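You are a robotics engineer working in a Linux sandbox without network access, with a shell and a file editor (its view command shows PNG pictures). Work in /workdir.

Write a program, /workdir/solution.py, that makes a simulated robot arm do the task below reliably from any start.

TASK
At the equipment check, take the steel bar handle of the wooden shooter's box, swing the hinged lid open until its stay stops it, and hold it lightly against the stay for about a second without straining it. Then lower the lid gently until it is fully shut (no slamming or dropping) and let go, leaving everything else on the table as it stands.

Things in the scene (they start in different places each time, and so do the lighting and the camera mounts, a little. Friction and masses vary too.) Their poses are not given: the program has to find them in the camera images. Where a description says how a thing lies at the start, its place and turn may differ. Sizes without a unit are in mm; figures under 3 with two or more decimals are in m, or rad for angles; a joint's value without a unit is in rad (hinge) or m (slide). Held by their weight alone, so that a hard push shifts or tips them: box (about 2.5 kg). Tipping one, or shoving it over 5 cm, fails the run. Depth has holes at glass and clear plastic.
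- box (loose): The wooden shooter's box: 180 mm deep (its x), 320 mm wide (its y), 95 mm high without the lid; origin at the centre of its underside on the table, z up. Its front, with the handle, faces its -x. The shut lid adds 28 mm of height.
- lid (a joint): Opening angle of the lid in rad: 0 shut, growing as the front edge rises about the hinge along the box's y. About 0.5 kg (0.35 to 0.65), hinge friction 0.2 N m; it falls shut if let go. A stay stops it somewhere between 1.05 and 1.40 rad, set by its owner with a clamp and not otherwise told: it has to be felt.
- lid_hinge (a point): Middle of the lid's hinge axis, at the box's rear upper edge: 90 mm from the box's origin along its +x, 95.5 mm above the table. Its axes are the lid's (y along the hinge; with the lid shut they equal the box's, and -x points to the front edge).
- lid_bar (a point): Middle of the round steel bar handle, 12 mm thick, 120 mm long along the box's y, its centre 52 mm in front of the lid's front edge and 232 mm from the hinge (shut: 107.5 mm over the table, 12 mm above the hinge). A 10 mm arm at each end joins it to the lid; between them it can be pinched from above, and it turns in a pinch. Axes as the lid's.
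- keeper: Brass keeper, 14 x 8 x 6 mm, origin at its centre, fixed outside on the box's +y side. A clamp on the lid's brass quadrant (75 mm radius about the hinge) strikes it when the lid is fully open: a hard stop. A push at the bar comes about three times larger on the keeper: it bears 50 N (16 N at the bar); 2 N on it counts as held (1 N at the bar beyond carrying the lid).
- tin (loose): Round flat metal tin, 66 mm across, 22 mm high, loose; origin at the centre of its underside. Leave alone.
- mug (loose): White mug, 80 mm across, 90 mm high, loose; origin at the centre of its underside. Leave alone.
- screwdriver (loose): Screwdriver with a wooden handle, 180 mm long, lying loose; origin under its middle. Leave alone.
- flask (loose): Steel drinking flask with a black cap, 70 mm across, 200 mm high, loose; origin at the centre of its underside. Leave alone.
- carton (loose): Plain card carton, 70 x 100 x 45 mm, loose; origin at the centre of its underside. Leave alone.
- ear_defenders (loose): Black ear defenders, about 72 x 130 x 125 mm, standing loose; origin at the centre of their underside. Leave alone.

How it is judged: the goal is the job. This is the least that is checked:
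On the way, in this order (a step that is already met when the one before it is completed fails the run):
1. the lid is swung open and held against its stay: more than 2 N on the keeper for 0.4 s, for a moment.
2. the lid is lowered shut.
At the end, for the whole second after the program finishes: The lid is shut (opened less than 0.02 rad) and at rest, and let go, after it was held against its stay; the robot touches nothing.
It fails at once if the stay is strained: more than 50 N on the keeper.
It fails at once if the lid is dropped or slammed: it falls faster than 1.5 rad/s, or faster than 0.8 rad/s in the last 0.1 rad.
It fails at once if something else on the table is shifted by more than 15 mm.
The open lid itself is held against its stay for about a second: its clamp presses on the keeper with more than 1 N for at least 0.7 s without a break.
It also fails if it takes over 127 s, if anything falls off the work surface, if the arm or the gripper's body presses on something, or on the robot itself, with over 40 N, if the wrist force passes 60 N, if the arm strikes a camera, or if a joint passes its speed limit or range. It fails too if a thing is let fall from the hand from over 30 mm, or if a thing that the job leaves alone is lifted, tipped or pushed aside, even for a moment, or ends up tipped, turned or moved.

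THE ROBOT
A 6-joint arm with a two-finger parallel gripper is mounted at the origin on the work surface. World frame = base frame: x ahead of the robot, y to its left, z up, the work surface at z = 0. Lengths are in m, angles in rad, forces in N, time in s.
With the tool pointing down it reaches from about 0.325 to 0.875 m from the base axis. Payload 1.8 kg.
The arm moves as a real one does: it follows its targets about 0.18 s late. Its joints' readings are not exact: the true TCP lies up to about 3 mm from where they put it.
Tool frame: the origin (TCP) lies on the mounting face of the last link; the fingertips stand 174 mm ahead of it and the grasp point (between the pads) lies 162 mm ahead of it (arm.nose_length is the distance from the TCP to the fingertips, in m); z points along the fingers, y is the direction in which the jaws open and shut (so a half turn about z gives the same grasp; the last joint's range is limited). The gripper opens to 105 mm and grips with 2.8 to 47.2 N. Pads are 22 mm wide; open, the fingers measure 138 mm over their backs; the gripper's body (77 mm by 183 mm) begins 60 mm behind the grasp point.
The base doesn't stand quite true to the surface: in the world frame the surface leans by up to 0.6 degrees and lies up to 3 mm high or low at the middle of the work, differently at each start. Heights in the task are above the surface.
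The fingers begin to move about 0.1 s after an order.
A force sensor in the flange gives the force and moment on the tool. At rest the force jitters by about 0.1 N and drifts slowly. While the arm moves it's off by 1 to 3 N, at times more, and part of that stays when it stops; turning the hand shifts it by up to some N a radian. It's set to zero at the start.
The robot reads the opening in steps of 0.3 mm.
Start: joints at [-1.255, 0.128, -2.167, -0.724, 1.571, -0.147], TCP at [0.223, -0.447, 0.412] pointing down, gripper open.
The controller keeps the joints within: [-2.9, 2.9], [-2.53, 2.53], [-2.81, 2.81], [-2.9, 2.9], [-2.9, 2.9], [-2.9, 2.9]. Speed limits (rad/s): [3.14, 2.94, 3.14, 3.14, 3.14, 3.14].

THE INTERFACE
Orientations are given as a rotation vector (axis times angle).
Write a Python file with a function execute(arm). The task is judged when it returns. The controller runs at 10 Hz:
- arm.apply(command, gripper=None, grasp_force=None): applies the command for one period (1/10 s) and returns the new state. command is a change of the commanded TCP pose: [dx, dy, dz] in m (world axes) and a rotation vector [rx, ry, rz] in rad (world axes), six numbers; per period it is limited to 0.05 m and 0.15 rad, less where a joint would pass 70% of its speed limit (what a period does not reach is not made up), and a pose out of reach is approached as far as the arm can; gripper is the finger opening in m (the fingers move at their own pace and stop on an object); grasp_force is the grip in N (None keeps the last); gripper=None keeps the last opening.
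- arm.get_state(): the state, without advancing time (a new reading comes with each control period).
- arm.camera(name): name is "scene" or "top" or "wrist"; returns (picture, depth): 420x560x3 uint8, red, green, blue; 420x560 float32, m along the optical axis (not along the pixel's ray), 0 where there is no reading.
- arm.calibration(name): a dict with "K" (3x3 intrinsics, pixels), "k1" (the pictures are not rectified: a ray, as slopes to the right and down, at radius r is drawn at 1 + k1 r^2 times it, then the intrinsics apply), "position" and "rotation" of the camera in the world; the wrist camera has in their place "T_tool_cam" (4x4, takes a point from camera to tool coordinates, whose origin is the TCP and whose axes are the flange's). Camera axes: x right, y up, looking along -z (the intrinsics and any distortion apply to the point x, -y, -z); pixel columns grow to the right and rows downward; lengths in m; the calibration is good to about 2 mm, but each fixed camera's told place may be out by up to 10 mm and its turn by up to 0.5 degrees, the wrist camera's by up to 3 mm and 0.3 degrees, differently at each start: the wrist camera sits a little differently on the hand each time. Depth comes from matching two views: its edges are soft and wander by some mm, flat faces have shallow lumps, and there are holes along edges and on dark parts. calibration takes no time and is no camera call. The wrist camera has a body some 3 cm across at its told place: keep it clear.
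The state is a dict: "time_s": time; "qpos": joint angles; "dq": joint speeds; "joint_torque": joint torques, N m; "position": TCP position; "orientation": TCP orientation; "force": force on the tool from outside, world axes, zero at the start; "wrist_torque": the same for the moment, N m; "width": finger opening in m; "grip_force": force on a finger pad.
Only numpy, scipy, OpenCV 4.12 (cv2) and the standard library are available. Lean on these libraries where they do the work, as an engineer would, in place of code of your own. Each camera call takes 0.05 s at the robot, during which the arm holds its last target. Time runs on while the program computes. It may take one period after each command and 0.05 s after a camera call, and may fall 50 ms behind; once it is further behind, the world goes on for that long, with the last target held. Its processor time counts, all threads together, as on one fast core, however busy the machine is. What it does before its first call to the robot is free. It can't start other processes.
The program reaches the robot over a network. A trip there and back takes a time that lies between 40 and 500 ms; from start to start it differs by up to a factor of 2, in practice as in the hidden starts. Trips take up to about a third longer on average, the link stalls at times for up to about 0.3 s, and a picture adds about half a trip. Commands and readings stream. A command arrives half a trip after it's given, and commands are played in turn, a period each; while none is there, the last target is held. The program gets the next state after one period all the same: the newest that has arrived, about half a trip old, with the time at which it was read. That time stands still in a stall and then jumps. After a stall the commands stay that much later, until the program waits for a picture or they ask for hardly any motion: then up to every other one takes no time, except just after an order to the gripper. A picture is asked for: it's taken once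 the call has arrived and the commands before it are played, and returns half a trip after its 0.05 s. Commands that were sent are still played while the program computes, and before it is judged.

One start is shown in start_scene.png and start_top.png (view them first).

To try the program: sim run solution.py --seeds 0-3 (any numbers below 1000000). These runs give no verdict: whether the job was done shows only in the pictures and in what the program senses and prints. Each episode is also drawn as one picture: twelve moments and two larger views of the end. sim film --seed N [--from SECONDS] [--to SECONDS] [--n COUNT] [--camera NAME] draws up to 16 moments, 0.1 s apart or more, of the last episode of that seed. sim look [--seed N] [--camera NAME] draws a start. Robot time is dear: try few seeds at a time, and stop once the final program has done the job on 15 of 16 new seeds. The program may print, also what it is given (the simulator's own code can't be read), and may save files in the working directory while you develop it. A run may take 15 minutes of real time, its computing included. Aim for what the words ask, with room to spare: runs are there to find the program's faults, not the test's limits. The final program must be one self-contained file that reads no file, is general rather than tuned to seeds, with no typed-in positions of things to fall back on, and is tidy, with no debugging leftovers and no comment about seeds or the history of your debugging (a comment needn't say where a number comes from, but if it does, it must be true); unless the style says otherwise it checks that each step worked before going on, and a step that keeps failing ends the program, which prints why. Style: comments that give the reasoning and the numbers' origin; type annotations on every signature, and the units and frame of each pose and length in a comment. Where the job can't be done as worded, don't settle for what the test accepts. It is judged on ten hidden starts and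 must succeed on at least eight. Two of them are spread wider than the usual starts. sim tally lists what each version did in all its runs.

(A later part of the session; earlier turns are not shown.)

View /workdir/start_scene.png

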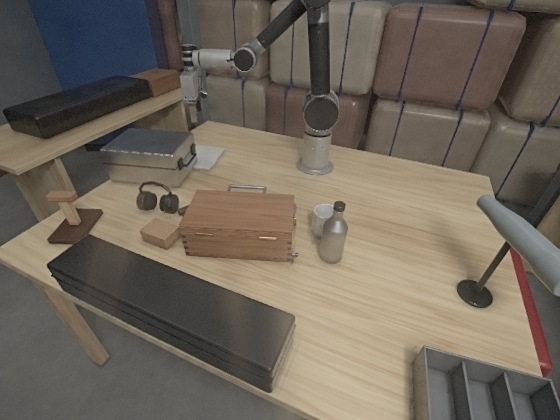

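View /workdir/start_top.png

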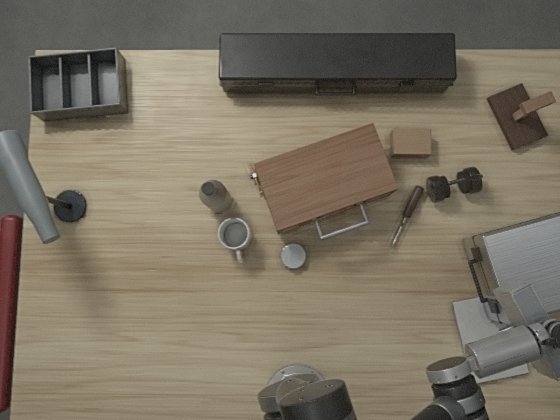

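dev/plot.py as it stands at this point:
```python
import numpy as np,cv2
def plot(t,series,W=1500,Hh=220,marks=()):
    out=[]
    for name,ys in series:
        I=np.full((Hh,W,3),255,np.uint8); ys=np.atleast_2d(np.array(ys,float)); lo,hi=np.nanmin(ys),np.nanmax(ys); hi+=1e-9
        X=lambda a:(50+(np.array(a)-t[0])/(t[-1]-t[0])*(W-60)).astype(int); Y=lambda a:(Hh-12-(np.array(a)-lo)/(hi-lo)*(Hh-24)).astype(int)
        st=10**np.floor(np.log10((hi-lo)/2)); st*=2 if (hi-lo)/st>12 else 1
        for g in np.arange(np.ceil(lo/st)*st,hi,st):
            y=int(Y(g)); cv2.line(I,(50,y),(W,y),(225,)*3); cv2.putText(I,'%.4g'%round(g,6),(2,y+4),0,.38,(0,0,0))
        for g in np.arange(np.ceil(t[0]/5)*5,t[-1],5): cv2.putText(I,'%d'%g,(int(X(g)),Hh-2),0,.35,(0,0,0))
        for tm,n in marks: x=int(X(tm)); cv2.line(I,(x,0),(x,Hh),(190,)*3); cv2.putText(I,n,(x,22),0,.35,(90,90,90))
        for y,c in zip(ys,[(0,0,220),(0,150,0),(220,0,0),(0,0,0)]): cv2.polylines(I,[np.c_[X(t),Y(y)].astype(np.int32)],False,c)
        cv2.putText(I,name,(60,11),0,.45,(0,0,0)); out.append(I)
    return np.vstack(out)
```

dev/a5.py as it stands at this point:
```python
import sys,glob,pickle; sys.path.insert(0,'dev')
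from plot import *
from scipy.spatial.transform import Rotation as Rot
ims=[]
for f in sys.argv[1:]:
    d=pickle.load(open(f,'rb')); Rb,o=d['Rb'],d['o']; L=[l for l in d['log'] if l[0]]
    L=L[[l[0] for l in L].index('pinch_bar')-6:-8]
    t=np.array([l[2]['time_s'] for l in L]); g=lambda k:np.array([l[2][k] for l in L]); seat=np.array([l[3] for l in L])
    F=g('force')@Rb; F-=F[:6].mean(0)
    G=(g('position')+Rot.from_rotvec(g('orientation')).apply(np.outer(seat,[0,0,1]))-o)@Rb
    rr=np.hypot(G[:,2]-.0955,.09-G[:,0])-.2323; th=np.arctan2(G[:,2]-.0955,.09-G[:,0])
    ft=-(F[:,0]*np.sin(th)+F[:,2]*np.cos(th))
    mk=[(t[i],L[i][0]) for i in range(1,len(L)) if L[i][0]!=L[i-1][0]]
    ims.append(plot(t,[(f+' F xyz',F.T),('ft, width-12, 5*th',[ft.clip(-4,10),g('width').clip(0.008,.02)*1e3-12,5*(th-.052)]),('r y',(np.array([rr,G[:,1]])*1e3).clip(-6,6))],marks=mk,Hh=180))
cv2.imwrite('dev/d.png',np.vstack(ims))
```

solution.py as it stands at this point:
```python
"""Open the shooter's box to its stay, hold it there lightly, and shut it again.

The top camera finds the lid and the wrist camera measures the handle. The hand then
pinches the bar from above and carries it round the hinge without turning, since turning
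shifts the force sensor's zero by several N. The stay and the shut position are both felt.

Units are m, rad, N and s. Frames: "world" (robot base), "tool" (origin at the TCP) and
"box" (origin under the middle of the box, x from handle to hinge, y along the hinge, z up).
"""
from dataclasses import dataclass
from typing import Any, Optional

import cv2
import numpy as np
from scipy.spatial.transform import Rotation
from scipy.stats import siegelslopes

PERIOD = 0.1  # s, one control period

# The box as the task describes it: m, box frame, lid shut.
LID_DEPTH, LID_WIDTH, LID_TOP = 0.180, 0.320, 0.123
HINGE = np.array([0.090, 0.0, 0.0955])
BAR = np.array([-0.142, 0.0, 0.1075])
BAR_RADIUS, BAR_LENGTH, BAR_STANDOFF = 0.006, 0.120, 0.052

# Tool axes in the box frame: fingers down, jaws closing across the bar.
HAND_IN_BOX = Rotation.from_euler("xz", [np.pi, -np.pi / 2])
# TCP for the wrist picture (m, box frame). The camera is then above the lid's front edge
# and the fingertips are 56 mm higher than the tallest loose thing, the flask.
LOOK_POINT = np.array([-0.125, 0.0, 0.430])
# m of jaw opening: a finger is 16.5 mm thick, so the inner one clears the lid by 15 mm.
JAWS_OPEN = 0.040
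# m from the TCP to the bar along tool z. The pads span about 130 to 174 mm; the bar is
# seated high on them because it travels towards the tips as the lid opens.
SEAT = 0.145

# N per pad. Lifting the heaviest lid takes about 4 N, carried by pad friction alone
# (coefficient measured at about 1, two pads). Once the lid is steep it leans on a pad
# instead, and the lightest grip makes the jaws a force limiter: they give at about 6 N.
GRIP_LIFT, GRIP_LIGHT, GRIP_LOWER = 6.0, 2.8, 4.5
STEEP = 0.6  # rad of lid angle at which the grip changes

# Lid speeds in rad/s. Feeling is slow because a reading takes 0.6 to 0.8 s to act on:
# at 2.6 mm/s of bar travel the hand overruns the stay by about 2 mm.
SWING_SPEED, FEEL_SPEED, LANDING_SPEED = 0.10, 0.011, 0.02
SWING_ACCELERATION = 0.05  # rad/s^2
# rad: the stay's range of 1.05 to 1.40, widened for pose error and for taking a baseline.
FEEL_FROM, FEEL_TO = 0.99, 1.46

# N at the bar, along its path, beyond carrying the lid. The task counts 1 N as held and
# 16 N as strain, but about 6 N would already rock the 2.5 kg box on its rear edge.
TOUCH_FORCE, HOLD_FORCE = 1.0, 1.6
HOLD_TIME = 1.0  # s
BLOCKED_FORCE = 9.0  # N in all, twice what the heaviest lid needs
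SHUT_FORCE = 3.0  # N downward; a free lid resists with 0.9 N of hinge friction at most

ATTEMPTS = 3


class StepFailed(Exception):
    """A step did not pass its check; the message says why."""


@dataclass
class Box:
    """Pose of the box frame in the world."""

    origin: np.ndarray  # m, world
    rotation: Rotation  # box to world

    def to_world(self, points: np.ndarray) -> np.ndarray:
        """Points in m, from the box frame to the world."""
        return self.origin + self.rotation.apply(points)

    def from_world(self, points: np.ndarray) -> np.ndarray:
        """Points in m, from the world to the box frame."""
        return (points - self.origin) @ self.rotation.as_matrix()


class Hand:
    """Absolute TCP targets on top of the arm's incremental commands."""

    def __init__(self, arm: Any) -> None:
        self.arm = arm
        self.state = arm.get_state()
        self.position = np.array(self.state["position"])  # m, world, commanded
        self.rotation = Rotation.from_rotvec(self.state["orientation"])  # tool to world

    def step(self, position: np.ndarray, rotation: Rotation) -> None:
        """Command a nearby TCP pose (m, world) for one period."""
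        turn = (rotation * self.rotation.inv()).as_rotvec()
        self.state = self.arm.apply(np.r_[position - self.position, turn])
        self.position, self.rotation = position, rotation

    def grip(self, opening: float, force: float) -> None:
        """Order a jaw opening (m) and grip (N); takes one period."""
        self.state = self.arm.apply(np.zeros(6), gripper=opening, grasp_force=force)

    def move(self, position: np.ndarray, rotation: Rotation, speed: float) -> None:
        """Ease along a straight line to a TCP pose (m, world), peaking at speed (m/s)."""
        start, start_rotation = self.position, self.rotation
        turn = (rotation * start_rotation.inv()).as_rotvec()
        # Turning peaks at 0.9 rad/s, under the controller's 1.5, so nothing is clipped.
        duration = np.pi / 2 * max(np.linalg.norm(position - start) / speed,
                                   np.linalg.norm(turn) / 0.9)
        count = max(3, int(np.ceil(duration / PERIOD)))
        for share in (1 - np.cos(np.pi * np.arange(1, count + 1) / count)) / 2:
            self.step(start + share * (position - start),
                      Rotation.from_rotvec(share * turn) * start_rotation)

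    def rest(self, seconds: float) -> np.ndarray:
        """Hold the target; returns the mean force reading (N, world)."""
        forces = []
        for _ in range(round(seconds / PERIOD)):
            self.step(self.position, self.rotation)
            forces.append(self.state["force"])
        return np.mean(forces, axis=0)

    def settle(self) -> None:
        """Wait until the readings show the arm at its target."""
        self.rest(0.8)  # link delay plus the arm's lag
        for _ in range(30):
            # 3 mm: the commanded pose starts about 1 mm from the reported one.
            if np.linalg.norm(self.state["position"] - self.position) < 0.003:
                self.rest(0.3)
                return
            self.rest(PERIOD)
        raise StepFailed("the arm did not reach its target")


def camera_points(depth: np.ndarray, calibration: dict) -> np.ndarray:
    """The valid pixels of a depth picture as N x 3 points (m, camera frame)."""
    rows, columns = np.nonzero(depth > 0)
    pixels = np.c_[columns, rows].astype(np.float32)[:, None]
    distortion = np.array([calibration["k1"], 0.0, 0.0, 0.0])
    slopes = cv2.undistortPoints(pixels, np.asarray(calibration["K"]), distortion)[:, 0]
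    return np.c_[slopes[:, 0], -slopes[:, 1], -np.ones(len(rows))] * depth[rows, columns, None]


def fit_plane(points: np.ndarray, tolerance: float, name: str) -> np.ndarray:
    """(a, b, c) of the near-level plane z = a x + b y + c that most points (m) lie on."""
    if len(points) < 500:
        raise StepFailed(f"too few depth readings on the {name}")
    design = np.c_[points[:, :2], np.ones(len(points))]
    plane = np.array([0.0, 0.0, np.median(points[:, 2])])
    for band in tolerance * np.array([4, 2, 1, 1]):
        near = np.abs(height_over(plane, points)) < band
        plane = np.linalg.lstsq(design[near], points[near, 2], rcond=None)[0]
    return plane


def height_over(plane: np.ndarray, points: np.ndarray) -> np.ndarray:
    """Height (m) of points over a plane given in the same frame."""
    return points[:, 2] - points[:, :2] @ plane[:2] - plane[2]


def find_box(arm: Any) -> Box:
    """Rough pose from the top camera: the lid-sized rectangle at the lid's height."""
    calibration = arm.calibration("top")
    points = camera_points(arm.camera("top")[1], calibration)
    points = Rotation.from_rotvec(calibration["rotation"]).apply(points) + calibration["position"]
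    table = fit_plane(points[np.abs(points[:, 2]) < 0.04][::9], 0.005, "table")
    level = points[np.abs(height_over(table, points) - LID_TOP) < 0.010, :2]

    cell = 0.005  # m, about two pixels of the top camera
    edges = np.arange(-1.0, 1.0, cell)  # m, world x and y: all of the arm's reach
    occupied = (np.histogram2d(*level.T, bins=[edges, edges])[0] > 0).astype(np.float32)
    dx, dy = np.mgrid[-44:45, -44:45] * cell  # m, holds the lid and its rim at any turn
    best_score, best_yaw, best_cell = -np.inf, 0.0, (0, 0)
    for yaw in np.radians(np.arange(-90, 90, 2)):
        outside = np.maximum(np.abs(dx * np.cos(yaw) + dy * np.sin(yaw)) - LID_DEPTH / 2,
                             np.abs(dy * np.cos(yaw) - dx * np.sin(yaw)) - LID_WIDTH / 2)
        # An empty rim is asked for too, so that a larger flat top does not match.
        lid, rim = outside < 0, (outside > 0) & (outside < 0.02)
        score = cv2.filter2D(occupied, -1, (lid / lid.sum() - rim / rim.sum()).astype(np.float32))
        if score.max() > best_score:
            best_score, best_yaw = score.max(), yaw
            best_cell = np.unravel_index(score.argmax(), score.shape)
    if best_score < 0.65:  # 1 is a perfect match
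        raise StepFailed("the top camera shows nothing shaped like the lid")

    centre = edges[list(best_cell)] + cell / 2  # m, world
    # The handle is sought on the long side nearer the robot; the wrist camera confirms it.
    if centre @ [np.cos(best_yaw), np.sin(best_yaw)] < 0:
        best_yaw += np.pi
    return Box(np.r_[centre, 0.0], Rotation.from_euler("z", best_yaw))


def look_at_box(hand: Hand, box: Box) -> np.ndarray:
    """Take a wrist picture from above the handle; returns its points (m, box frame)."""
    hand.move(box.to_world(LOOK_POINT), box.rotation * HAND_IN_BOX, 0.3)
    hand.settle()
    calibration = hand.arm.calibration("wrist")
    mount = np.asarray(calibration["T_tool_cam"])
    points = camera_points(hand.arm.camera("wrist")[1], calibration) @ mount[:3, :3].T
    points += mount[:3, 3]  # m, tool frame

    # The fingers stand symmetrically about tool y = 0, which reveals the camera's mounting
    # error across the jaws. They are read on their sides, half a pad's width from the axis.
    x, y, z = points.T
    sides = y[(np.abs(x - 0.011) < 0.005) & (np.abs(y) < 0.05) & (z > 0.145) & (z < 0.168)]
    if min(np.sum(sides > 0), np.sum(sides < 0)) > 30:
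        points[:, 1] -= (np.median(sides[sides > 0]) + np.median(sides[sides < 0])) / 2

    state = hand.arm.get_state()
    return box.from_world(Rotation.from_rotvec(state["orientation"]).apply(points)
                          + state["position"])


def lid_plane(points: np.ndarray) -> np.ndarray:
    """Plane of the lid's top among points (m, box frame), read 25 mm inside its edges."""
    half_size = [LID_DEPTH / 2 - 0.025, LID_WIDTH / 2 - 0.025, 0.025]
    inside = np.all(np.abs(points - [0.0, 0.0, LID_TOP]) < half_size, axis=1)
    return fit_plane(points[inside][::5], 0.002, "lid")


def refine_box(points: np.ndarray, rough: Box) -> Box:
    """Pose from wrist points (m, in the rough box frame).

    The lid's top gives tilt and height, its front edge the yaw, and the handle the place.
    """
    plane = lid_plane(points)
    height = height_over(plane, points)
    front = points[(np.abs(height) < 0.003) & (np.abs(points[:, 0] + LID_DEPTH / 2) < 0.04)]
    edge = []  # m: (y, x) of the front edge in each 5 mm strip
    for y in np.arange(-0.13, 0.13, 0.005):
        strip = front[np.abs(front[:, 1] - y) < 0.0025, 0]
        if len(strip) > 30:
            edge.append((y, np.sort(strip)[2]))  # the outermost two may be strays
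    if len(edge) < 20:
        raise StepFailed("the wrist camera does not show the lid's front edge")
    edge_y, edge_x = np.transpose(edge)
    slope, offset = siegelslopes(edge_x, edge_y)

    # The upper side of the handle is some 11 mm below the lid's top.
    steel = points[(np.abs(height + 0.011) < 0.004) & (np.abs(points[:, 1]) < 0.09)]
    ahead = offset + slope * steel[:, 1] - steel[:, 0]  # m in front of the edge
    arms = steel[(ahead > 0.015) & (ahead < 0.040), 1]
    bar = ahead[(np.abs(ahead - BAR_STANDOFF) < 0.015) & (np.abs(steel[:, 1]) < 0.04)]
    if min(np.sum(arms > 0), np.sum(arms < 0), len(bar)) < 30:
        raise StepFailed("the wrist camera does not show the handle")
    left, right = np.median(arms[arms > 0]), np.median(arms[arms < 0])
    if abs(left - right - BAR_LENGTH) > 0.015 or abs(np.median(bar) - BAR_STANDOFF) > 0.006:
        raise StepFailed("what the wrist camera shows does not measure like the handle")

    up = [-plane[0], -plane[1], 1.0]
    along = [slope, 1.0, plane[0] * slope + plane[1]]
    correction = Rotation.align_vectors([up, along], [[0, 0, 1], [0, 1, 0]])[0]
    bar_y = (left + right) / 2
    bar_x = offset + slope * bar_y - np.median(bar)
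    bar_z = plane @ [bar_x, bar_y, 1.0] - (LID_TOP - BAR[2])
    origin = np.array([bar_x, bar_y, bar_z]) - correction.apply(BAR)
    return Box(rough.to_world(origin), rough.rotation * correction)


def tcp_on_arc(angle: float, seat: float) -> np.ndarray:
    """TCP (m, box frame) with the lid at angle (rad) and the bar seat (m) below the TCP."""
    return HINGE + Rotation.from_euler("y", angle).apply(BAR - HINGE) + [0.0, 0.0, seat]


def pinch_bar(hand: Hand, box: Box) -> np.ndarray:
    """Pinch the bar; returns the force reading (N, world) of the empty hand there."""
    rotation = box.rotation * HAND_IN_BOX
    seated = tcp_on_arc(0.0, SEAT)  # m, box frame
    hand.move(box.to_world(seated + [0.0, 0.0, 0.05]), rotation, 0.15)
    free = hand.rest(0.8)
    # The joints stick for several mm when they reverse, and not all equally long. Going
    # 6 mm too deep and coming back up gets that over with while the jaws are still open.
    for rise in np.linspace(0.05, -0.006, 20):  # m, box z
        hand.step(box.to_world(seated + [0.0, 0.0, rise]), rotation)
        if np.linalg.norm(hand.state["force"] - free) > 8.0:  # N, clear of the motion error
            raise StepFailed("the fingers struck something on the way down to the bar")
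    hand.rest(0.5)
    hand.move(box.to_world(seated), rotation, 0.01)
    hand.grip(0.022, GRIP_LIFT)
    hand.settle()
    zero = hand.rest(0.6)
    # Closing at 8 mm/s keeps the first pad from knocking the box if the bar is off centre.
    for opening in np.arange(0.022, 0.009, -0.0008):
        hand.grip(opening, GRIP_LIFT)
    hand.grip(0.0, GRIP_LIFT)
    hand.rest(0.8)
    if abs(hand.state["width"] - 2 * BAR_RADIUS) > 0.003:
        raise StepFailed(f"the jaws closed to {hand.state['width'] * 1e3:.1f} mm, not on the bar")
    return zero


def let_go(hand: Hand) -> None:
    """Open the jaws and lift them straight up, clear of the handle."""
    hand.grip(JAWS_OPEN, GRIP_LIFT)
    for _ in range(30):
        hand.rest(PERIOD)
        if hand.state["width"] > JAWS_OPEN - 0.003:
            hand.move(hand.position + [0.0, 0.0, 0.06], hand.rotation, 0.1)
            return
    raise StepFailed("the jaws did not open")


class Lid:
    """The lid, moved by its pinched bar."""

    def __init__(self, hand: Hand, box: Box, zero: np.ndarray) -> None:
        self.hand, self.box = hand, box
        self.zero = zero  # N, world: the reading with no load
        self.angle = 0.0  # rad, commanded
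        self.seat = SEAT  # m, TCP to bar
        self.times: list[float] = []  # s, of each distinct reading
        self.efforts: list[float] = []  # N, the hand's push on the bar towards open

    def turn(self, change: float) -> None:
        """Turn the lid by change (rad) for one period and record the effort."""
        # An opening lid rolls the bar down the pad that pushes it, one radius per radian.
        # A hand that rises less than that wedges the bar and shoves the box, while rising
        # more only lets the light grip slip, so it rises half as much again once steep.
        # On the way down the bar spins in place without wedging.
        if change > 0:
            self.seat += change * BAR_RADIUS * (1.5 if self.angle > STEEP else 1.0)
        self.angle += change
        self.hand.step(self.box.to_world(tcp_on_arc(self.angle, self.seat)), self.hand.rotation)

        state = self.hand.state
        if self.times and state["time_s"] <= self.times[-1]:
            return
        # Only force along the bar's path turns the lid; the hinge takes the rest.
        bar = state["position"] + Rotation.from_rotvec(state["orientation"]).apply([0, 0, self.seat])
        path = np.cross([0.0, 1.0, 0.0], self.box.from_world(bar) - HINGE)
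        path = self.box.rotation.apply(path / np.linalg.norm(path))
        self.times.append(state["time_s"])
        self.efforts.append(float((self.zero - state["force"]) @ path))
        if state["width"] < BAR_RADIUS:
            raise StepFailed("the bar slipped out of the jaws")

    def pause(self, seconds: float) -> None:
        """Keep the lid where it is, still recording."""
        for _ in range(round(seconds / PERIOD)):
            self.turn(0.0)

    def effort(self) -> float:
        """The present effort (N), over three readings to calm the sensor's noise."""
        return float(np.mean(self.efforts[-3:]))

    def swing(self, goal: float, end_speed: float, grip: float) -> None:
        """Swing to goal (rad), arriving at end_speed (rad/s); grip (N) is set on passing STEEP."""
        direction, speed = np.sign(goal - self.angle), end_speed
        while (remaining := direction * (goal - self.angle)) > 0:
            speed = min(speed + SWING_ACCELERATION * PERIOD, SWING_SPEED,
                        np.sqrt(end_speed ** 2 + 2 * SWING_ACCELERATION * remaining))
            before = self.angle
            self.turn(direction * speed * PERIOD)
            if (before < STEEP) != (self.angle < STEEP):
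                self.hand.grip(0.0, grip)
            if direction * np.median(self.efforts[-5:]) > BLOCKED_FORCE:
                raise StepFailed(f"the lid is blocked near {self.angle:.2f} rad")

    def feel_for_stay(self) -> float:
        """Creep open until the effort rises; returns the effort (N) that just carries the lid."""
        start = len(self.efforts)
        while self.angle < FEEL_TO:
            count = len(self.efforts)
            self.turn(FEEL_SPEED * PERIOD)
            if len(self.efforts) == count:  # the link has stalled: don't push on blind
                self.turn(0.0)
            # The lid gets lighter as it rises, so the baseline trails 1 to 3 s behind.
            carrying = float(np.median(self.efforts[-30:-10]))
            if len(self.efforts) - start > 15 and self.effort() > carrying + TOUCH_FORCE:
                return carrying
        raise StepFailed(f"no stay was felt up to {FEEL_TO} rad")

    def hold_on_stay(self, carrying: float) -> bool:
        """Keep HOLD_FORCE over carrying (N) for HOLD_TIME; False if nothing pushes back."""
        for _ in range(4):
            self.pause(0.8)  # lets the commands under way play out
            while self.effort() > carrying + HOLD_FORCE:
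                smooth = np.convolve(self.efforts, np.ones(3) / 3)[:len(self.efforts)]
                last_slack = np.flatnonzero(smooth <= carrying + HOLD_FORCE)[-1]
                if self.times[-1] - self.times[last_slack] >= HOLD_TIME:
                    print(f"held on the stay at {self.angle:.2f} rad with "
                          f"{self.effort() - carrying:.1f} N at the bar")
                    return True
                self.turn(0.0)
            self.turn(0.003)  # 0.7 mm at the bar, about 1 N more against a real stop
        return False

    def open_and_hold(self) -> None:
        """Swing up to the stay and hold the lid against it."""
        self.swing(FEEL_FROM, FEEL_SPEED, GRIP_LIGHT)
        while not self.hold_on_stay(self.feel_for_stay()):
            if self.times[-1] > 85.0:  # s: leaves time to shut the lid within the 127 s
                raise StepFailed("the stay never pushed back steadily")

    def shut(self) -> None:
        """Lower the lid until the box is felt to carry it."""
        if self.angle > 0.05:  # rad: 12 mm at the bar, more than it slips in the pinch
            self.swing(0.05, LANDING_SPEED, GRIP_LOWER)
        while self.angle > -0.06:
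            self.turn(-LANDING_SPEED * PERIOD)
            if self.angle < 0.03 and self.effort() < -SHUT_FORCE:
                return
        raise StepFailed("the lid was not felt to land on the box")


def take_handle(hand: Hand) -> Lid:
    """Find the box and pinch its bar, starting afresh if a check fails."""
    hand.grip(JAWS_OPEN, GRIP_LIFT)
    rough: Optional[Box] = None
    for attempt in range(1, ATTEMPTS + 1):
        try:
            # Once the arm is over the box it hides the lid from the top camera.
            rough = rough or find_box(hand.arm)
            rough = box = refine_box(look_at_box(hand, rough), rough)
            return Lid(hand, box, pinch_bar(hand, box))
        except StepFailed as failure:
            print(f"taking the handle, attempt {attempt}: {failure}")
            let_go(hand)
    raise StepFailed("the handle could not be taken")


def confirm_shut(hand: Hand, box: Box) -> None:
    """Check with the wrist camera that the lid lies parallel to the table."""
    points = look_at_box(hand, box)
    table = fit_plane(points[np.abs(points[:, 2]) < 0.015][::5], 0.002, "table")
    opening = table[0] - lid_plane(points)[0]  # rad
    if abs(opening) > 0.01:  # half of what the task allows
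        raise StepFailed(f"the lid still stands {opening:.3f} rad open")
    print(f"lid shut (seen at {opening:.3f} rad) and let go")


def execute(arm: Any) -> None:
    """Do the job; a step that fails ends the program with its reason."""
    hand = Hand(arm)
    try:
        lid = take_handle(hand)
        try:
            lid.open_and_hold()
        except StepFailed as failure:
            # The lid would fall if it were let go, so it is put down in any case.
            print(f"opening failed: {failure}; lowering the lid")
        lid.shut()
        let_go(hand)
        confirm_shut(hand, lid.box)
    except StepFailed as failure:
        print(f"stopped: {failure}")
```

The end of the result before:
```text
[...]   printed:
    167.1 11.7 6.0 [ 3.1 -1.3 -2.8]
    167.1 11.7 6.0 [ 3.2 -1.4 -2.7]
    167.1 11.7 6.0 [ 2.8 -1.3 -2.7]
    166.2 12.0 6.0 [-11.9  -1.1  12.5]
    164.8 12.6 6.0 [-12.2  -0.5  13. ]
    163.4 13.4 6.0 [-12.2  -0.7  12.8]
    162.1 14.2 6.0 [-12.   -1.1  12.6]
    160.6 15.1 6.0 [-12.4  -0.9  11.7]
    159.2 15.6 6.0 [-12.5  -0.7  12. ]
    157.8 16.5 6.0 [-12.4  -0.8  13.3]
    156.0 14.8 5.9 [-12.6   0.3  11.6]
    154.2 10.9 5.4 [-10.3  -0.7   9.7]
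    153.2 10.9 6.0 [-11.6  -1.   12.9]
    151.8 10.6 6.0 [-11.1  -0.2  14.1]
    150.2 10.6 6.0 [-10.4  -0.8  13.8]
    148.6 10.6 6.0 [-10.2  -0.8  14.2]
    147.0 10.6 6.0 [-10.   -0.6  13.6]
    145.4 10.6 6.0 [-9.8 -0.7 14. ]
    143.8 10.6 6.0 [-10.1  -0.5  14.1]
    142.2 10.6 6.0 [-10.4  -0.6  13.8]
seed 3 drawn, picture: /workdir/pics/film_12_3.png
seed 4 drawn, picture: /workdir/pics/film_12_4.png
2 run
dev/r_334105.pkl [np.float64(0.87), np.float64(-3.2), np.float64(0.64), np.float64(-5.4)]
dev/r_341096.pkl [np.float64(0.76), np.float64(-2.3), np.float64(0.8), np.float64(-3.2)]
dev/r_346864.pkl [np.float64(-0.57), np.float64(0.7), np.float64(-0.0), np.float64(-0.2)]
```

```bash
cd /workdir; cat > dev/a7.py <<'E'
import sys,glob,pickle; sys.path.insert(0,'.'); sys.path.insert(0,'dev')
from solution import *
from plot import plot
rows=[]
for f in sys.argv[1:]:
    d=pickle.load(open(f,'rb')); Rb,o=d['Rb'],d['o']; c=d['wcal']; T=c['T_tool_cam']; E=[]; ims=[]
    for (im,z),s in d['v'][1:]:
        P=camera_points(z,c)@T[:3,:3].T+T[:3,3]; P=(Rotation.from_rotvec(s['orientation']).apply(P)+s['position']-o)@Rb
        h=height_over(lid_plane(P),P); F=P[(np.abs(h)<.003)&(np.abs(P[:,0]+.09)<.04)]; ys=np.arange(-.13,.13,.005)
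        E.append([np.sort(q)[2]*1e3+90 if len(q:=F[np.abs(F[:,1]-y)<.0025,0])>30 else 8 for y in ys]); ims.append(im[...,::-1])
    rows.append(np.hstack(ims+[plot(ys*1e3,[('edge',np.clip(E,-8,8))],W=560,Hh=420)]))
cv2.imwrite('dev/d.png',np.vstack(rows))
E
python3 dev/a7.py dev/r_*.pkl
```

View /workdir/dev/d.png

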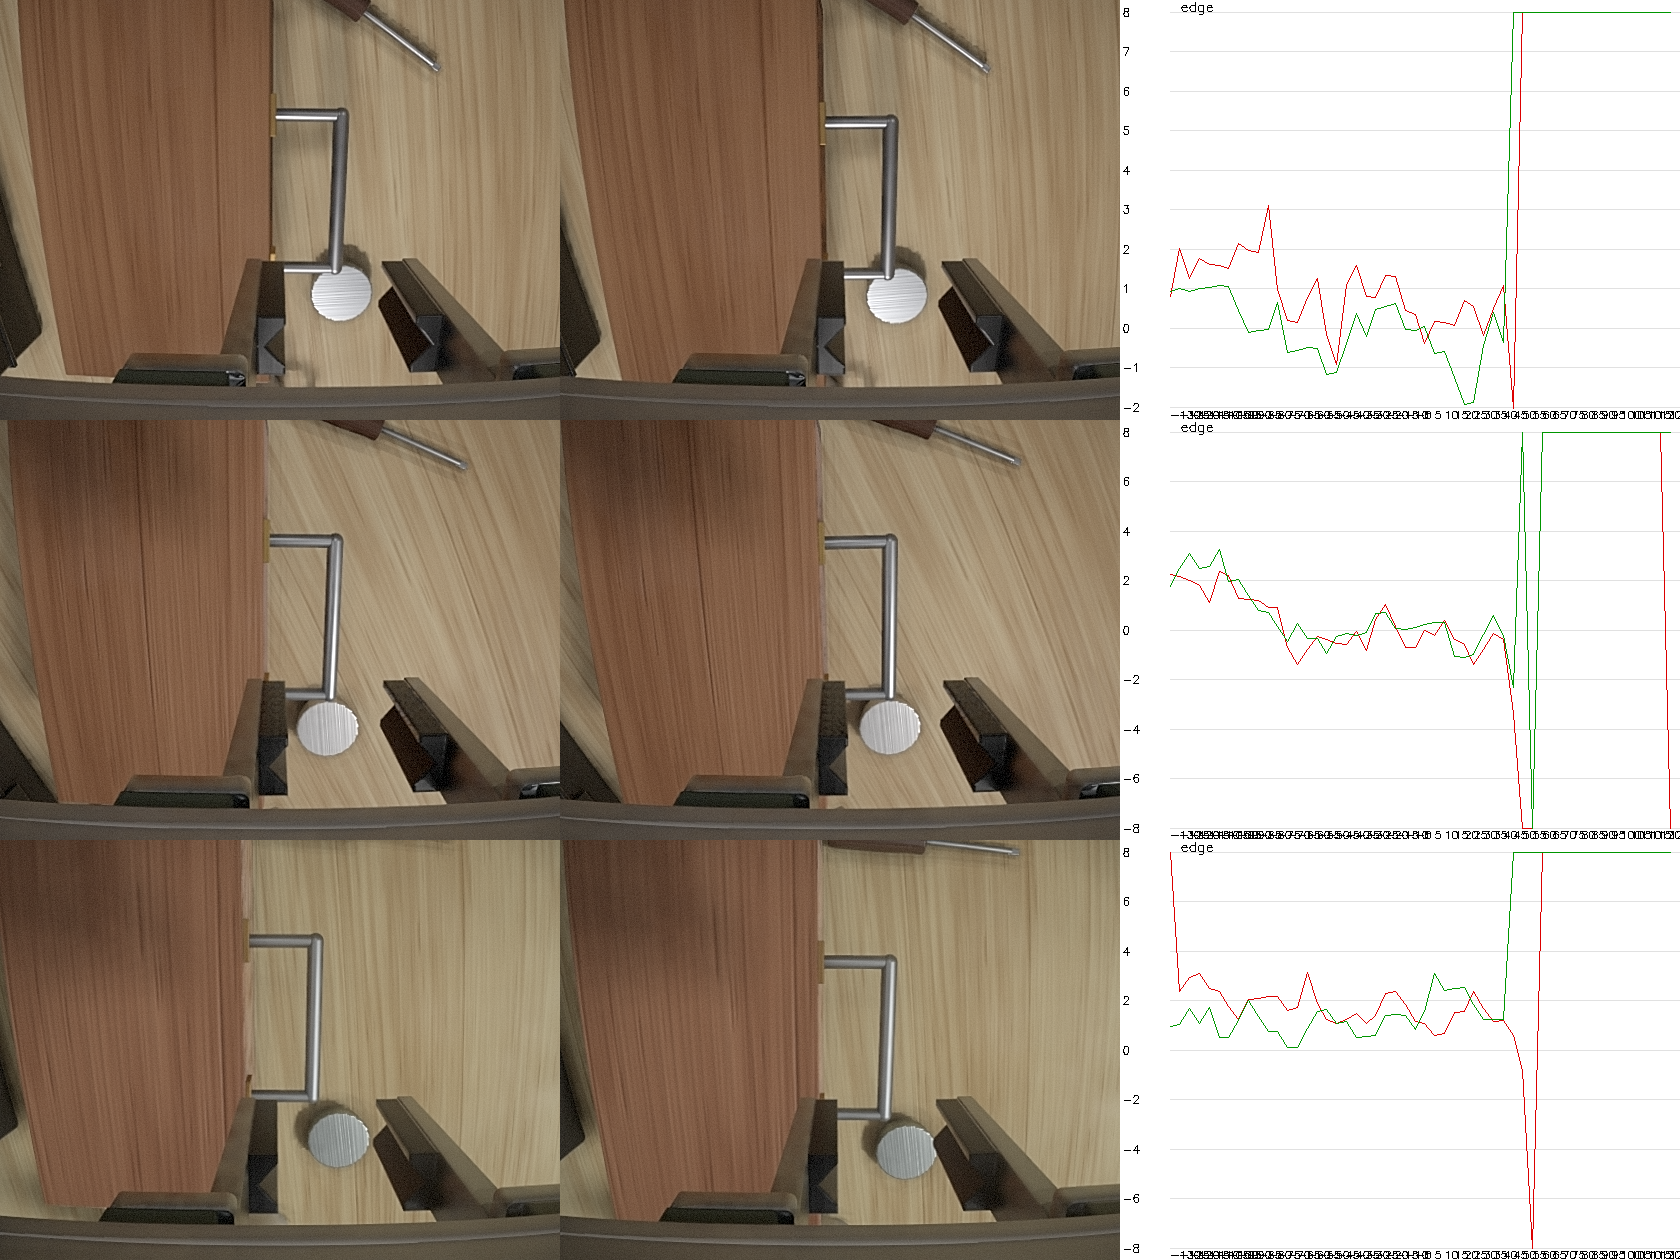

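```bash
cd /workdir; python3 - <<'E'
s=open('solution.py').read()
def rep(a,b):
    global s
    assert s.count(a)==1,a
    s=s.replace(a,b)
rep("LOOK_POINT = np.array([-0.125, 0.0, 0.430])\n# m of jaw opening: a finger is 16.5 mm thick, so the inner one clears the lid by 15 mm.\n",
"LOOK_POINT = np.array([-0.110, 0.0, 0.430])\n# m of jaw opening for that picture: neither finger hides the edge or the handle.\nJAWS_LOOK = 0.075\n# m of opening round the bar: a finger is 16.5 mm thick, so it clears the lid by 15 mm.\n")
rep("""    hand.move(box.to_world(LOOK_POINT), box""","""    hand.grip(JAWS_LOOK, GRIP_LIFT)
    hand.move(box.to_world(LOOK_POINT), box""")
rep("    sides = y[(np.abs(x - 0.011) < 0.005) & (np.abs(y) < 0.05) & (z > 0.145) & (z < 0.168)]\n",
"    sides = y[(np.abs(x - 0.011) < 0.005) & (np.abs(y) < JAWS_LOOK) & (z > 0.145) & (z < 0.168)]\n")
rep("""    hand.move(box.to_world(seated + [0.0, 0.0, 0.05]), rotation, 0.15)
    free = hand.rest(0.8)
""","""    hand.grip(JAWS_OPEN, GRIP_LIFT)
    hand.move(box.to_world(seated + [0.0, 0.0, 0.05]), rotation, 0.15)
    hand.settle()
    free = hand.rest(0.3)
""")
rep('''fails."""
    hand.grip(JAWS_OPEN, GRIP_LIFT)
''','''fails."""
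''')
rep("hand.move(hand.position + [0.0, 0.0, 0.06], hand.rotation, 0.1)\n","hand.move(hand.position + [0.0, 0.0, 0.08], hand.rotation, 0.1)\n            hand.settle()\n")
rep("HOLD_TIME = 1.0  # s\n","HOLD_TIME = 0.8  # s confirmed by readings; the link's delay adds about half a second\n")
rep("""                raise StepFailed("the stay never pushed back steadily")
""","""                raise StepFailed("the stay never pushed back steadily")
        # The joints swallow some 5 mm (0.02 rad) on reversing; taking that up at once
        # ends the hold on time.
        self.turn(-0.02)
""")
open('solution.py','w').write(s)
E
cat > dev/a8.py <<'E'
import sys,glob,pickle; sys.path.insert(0,'.')
from solution import *
for f in sorted(glob.glob('dev/v_*.pkl')):
    d=pickle.load(open(f,'rb')); c=d['wcal']; T=c['T_tool_cam']; o=[]
    for (im,z),s in d['v']:
        x,y,z=(camera_points(z,c)@T[:3,:3].T+T[:3,3]).T
        q=y[(np.abs(x - 0.011) < 0.005) & (np.abs(y) < .09) & (z > 0.145) & (z < 0.168)]; o.append(round(float(np.median(q[q>0])+np.median(q[q<0]))*500,1))
    print(o)
E
python3 dev/a8.py; rm dev/r_*; cat solution.py dev/wrap.py > dev/run.py; sim run dev/run.py --seeds 5-8; python3 dev/a5.py dev/r_*.pkl
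```

View /workdir/dev/d.png

```text
[0.3, 0.2, 0.4]
[1.4, 1.3, 1.4]
[-2.1, -2.0, -1.7]
seed 5: ran (86.44 s, 0.58 s of it while the program computed)
  peaks (forces smoothed over 0.04 s; joint_speed as a share of its limit): {'wrist_N': 17.34, 'joint_speed': 0.33}
  printed:
    refine [-3.3 -7.2 -2.3] [0.36 0.4  0.11] box [ 0.568 -0.009 -0.002] -7.9
    held on the stay at 1.34 rad with 3.4 N at the bar
    refine [-2.  -0.4 -0.1] [ 0.01 -0.    0.14] box [ 0.566 -0.009 -0.002] -7.7
    lid shut (seen at -0.000 rad) and let go
    /workdir/dev/r_341443.pkl
seed 6: ran (52.93 s, 0.57 s of it while the program computed)
  peaks (forces smoothed over 0.04 s; joint_speed as a share of its limit): {'wrist_N': 17.07, 'joint_speed': 0.32}
  printed:
    refine [ 1.5 -0.2  2.1] [ 0.37  0.63 -0.09] box [ 0.574 -0.002  0.002] 17.9
    held on the stay at 1.01 rad with 1.9 N at the bar
    refine [-0.8 -1.   0. ] [-0.02  0.02  0.1 ] box [ 0.574 -0.003  0.002] 18.0
    lid shut (seen at 0.001 rad) and let go
    /workdir/dev/r_341214.pkl
seed 7: ran (78.63 s, 0.57 s of it while the program computed)
  peaks (forces smoothed over 0.04 s; joint_speed as a share of its limit): {'wrist_N': 12.64, 'joint_speed': 0.42}
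  printed:
    refine [ 0.9 -0.6  1.6] [ 0.47  0.32 -0.86] box [ 0.543 -0.049  0.002] -36.9
    held on the stay at 1.26 rad with 3.5 N at the bar
    refine [-0.9  0.7 -0. ] [-0.    0.02 -0.  ] box [ 0.543 -0.047  0.002] -36.9
    lid shut (seen at 0.001 rad) and let go
    /workdir/dev/r_312507.pkl
seed 8: ran (59.03 s, 0.57 s of it while the program computed)
  peaks (forces smoothed over 0.04 s; joint_speed as a share of its limit): {'wrist_N': 17.31, 'joint_speed': 0.3}
  printed:
    refine [-1.1  3.3 -2.1] [-0.04  0.7  -0.03] box [ 0.626  0.021 -0.002] 4.0
    held on the stay at 1.06 rad with 3.0 N at the bar
    refine [-2.7  0.1  0.1] [ 0.   -0.02  0.07] box [ 0.623  0.021 -0.002] 4.0
    lid shut (seen at 0.001 rad) and let go
    /workdir/dev/r_342230.pkl
seed 5 drawn, picture: /workdir/pics/film_16_5.png
seed 6 drawn, picture: /workdir/pics/film_16_6.png
seed 7 drawn, picture: /workdir/pics/film_16_7.png
seed 8 drawn, picture: /workdir/pics/film_16_8.png
4 run
```

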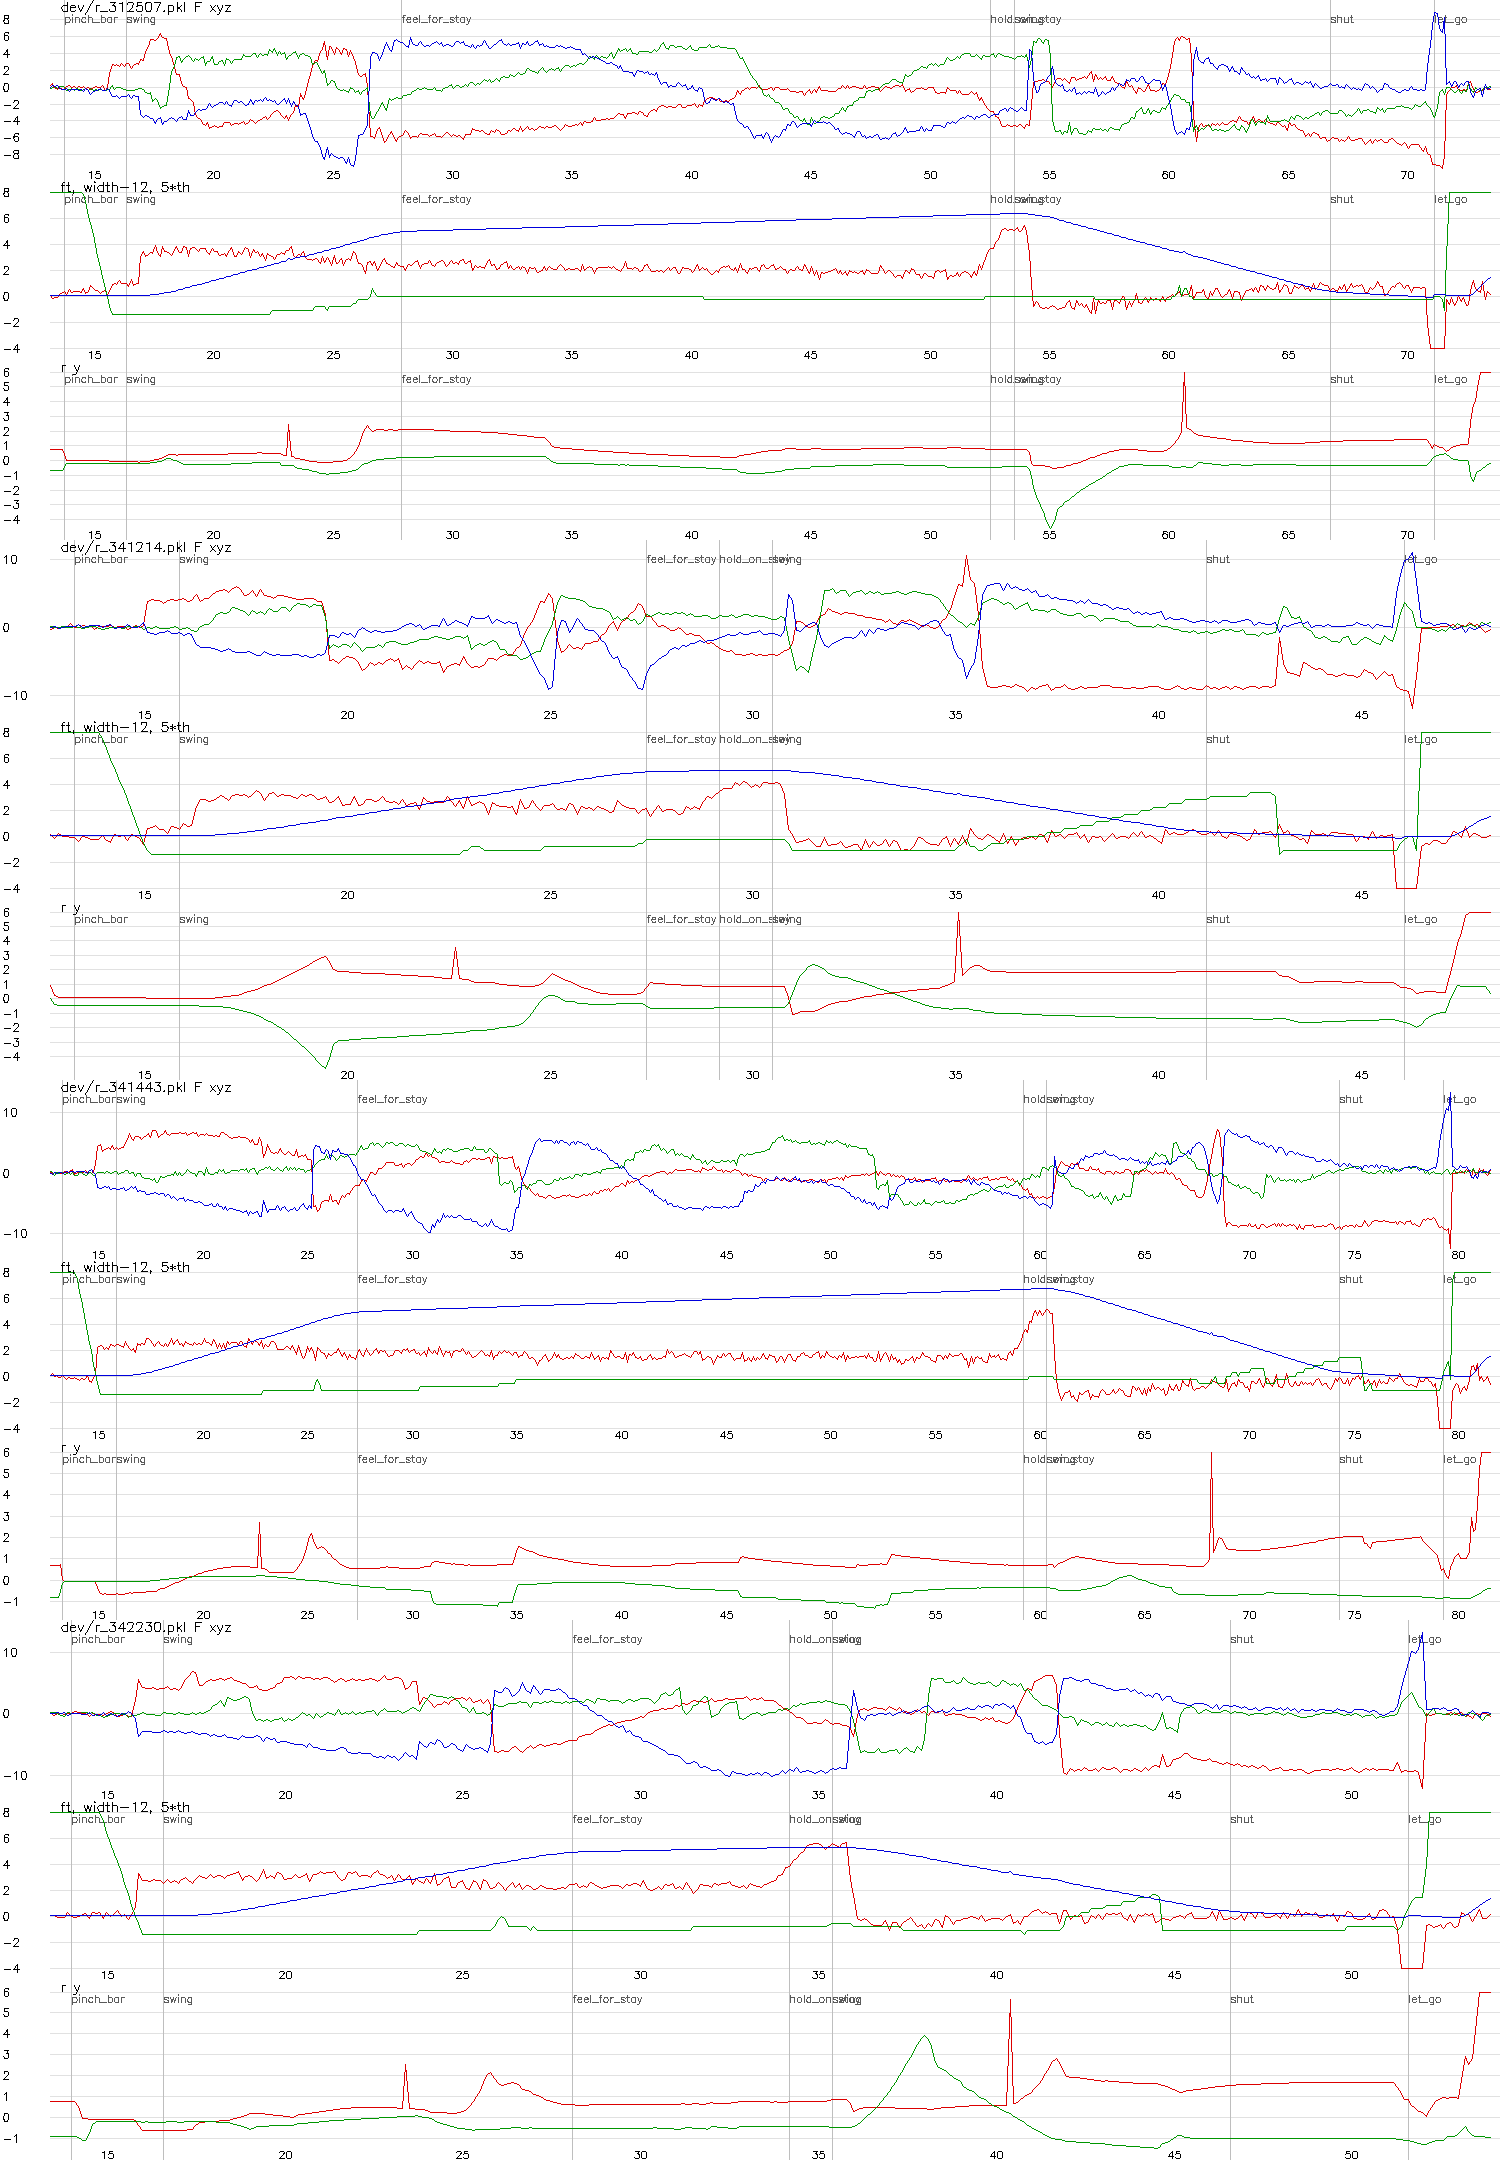

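```bash
cd /workdir; cat solution.py > dev/t5.py; cat >> dev/t5.py <<'E'

def execute(arm):
    import pickle
    hand=Hand(arm); D={}
    def snap(k): D[k]={n:(arm.camera(n),arm.calibration(n)) for n in('scene','wrist')}; D[k]['s']=arm.get_state()
    lid=take_handle(hand); snap('a'); lid.swing(FEEL_FROM,FEEL_SPEED,GRIP_LIGHT); lid.hold_on_stay(lid.feel_for_stay()); snap('b')
    D['o']=lid.box.origin; D['Rb']=lid.box.rotation.as_matrix(); D['ang']=lid.angle; D['seat']=lid.seat
    pickle.dump(D,open('/workdir/dev/h_%d.pkl'%(lid.angle*1000),'wb')); lid.shut(); let_go(hand)
E
sim run dev/t5.py --seeds 6; cat > dev/a9.py <<'E'
import sys,glob,pickle; sys.path.insert(0,'.')
from solution import *
for f in sorted(glob.glob('dev/h_*.pkl')):
    d=pickle.load(open(f,'rb')); o,Rb=d['o'],d['Rb']; ims=[];print(f,d['ang'],d['seat'])
    for k in 'ab':
        (im,z),c=d[k]['scene']; P=(Rotation.from_rotvec(c['rotation']).apply(camera_points(z,c))+c['position']-o)@Rb
        a=d['ang'] if k=='b' else 0
        Q=Rotation.from_euler('y',-a).apply(P-HINGE); q=Q[(np.abs(Q[:,0]+.09)<.07)&(np.abs(Q[:,1])<.13)&(np.abs(Q[:,2]-.0275)<.025)]
        pl=fit_plane(q,.002,''); print(k,'angle',a-np.arctan(pl[0]),pl)
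        I=np.zeros((700,700,3),np.uint8); q=P[(np.abs(P[:,1])<.14)&(np.abs(P[:,0])<.17)&(P[:,2]<.33)&(P[:,2]>-.01)]; I[np.int32(670-q[:,2]*2000),np.int32(350+q[:,0]*2000)]=255
        (iw,z),c=d[k]['wrist']; T=c['T_tool_cam']; s=d[k]['s']; Pt=camera_points(z,c)@T[:3,:3].T+T[:3,3]
        b=Pt[(np.abs(Pt[:,0]-.03)<.012)&(np.abs(Pt[:,1])<.008)&(Pt[:,2]>.12)&(Pt[:,2]<.18)]; print('  bar seat',np.percentile(b[:,2],10)+.006)
        P=(Rotation.from_rotvec(s['orientation']).apply(Pt)+s['position']-o)@Rb
        q=P[(np.abs(P[:,1])<.14)&(np.abs(P[:,0])<.17)&(P[:,2]<.33)&(P[:,2]>-.01)]; I[np.int32(670-q[:,2]*2000),np.int32(350+q[:,0]*2000)]=(0,255,0)
        def poly(p): cv2.polylines(I,[np.int32(np.c_[350+p[:,0]*2000,670-p[:,2]*2000])],True,(0,0,255))
        poly(np.array([[-.09,0,0],[.09,0,0],[.09,0,.095],[-.09,0,.095]])); poly(HINGE+Rotation.from_euler('y',a).apply([[0,0,0],[0,0,.0275],[-.18,0,.0275],[-.18,0,.012],[-.232,0,.012],[-.18,0,.012],[-.18,0,0]]))
        ims.append(np.hstack([I,cv2.resize(im[130:300,170:340,::-1],(700,700),interpolation=cv2.INTER_CUBIC)]))
    cv2.imwrite('dev/d.png',np.vstack(ims))
E
python3 dev/a9.py
```

View /workdir/dev/d.png

```text
seed 6: ran (52.46 s, 0.39 s of it while the program computed)
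  peaks (forces smoothed over 0.04 s; joint_speed as a share of its limit): {'wrist_N': 16.8, 'joint_speed': 0.24}
  printed:
    held on the stay at 1.01 rad with 2.9 N at the bar
seed 6 drawn, picture: /workdir/pics/film_17_6.png
1 run
dev/h_1012.pkl 1.0128289966674964 0.15229986097000797
a angle -0.014903897916471138 [ 0.014905   -0.00491713  0.03282018]
  bar seat 0.14569045887989446
b angle 1.021496643631389 [-0.00866786 -0.00980646  0.03267489]
  bar seat 0.1501118650464767
```

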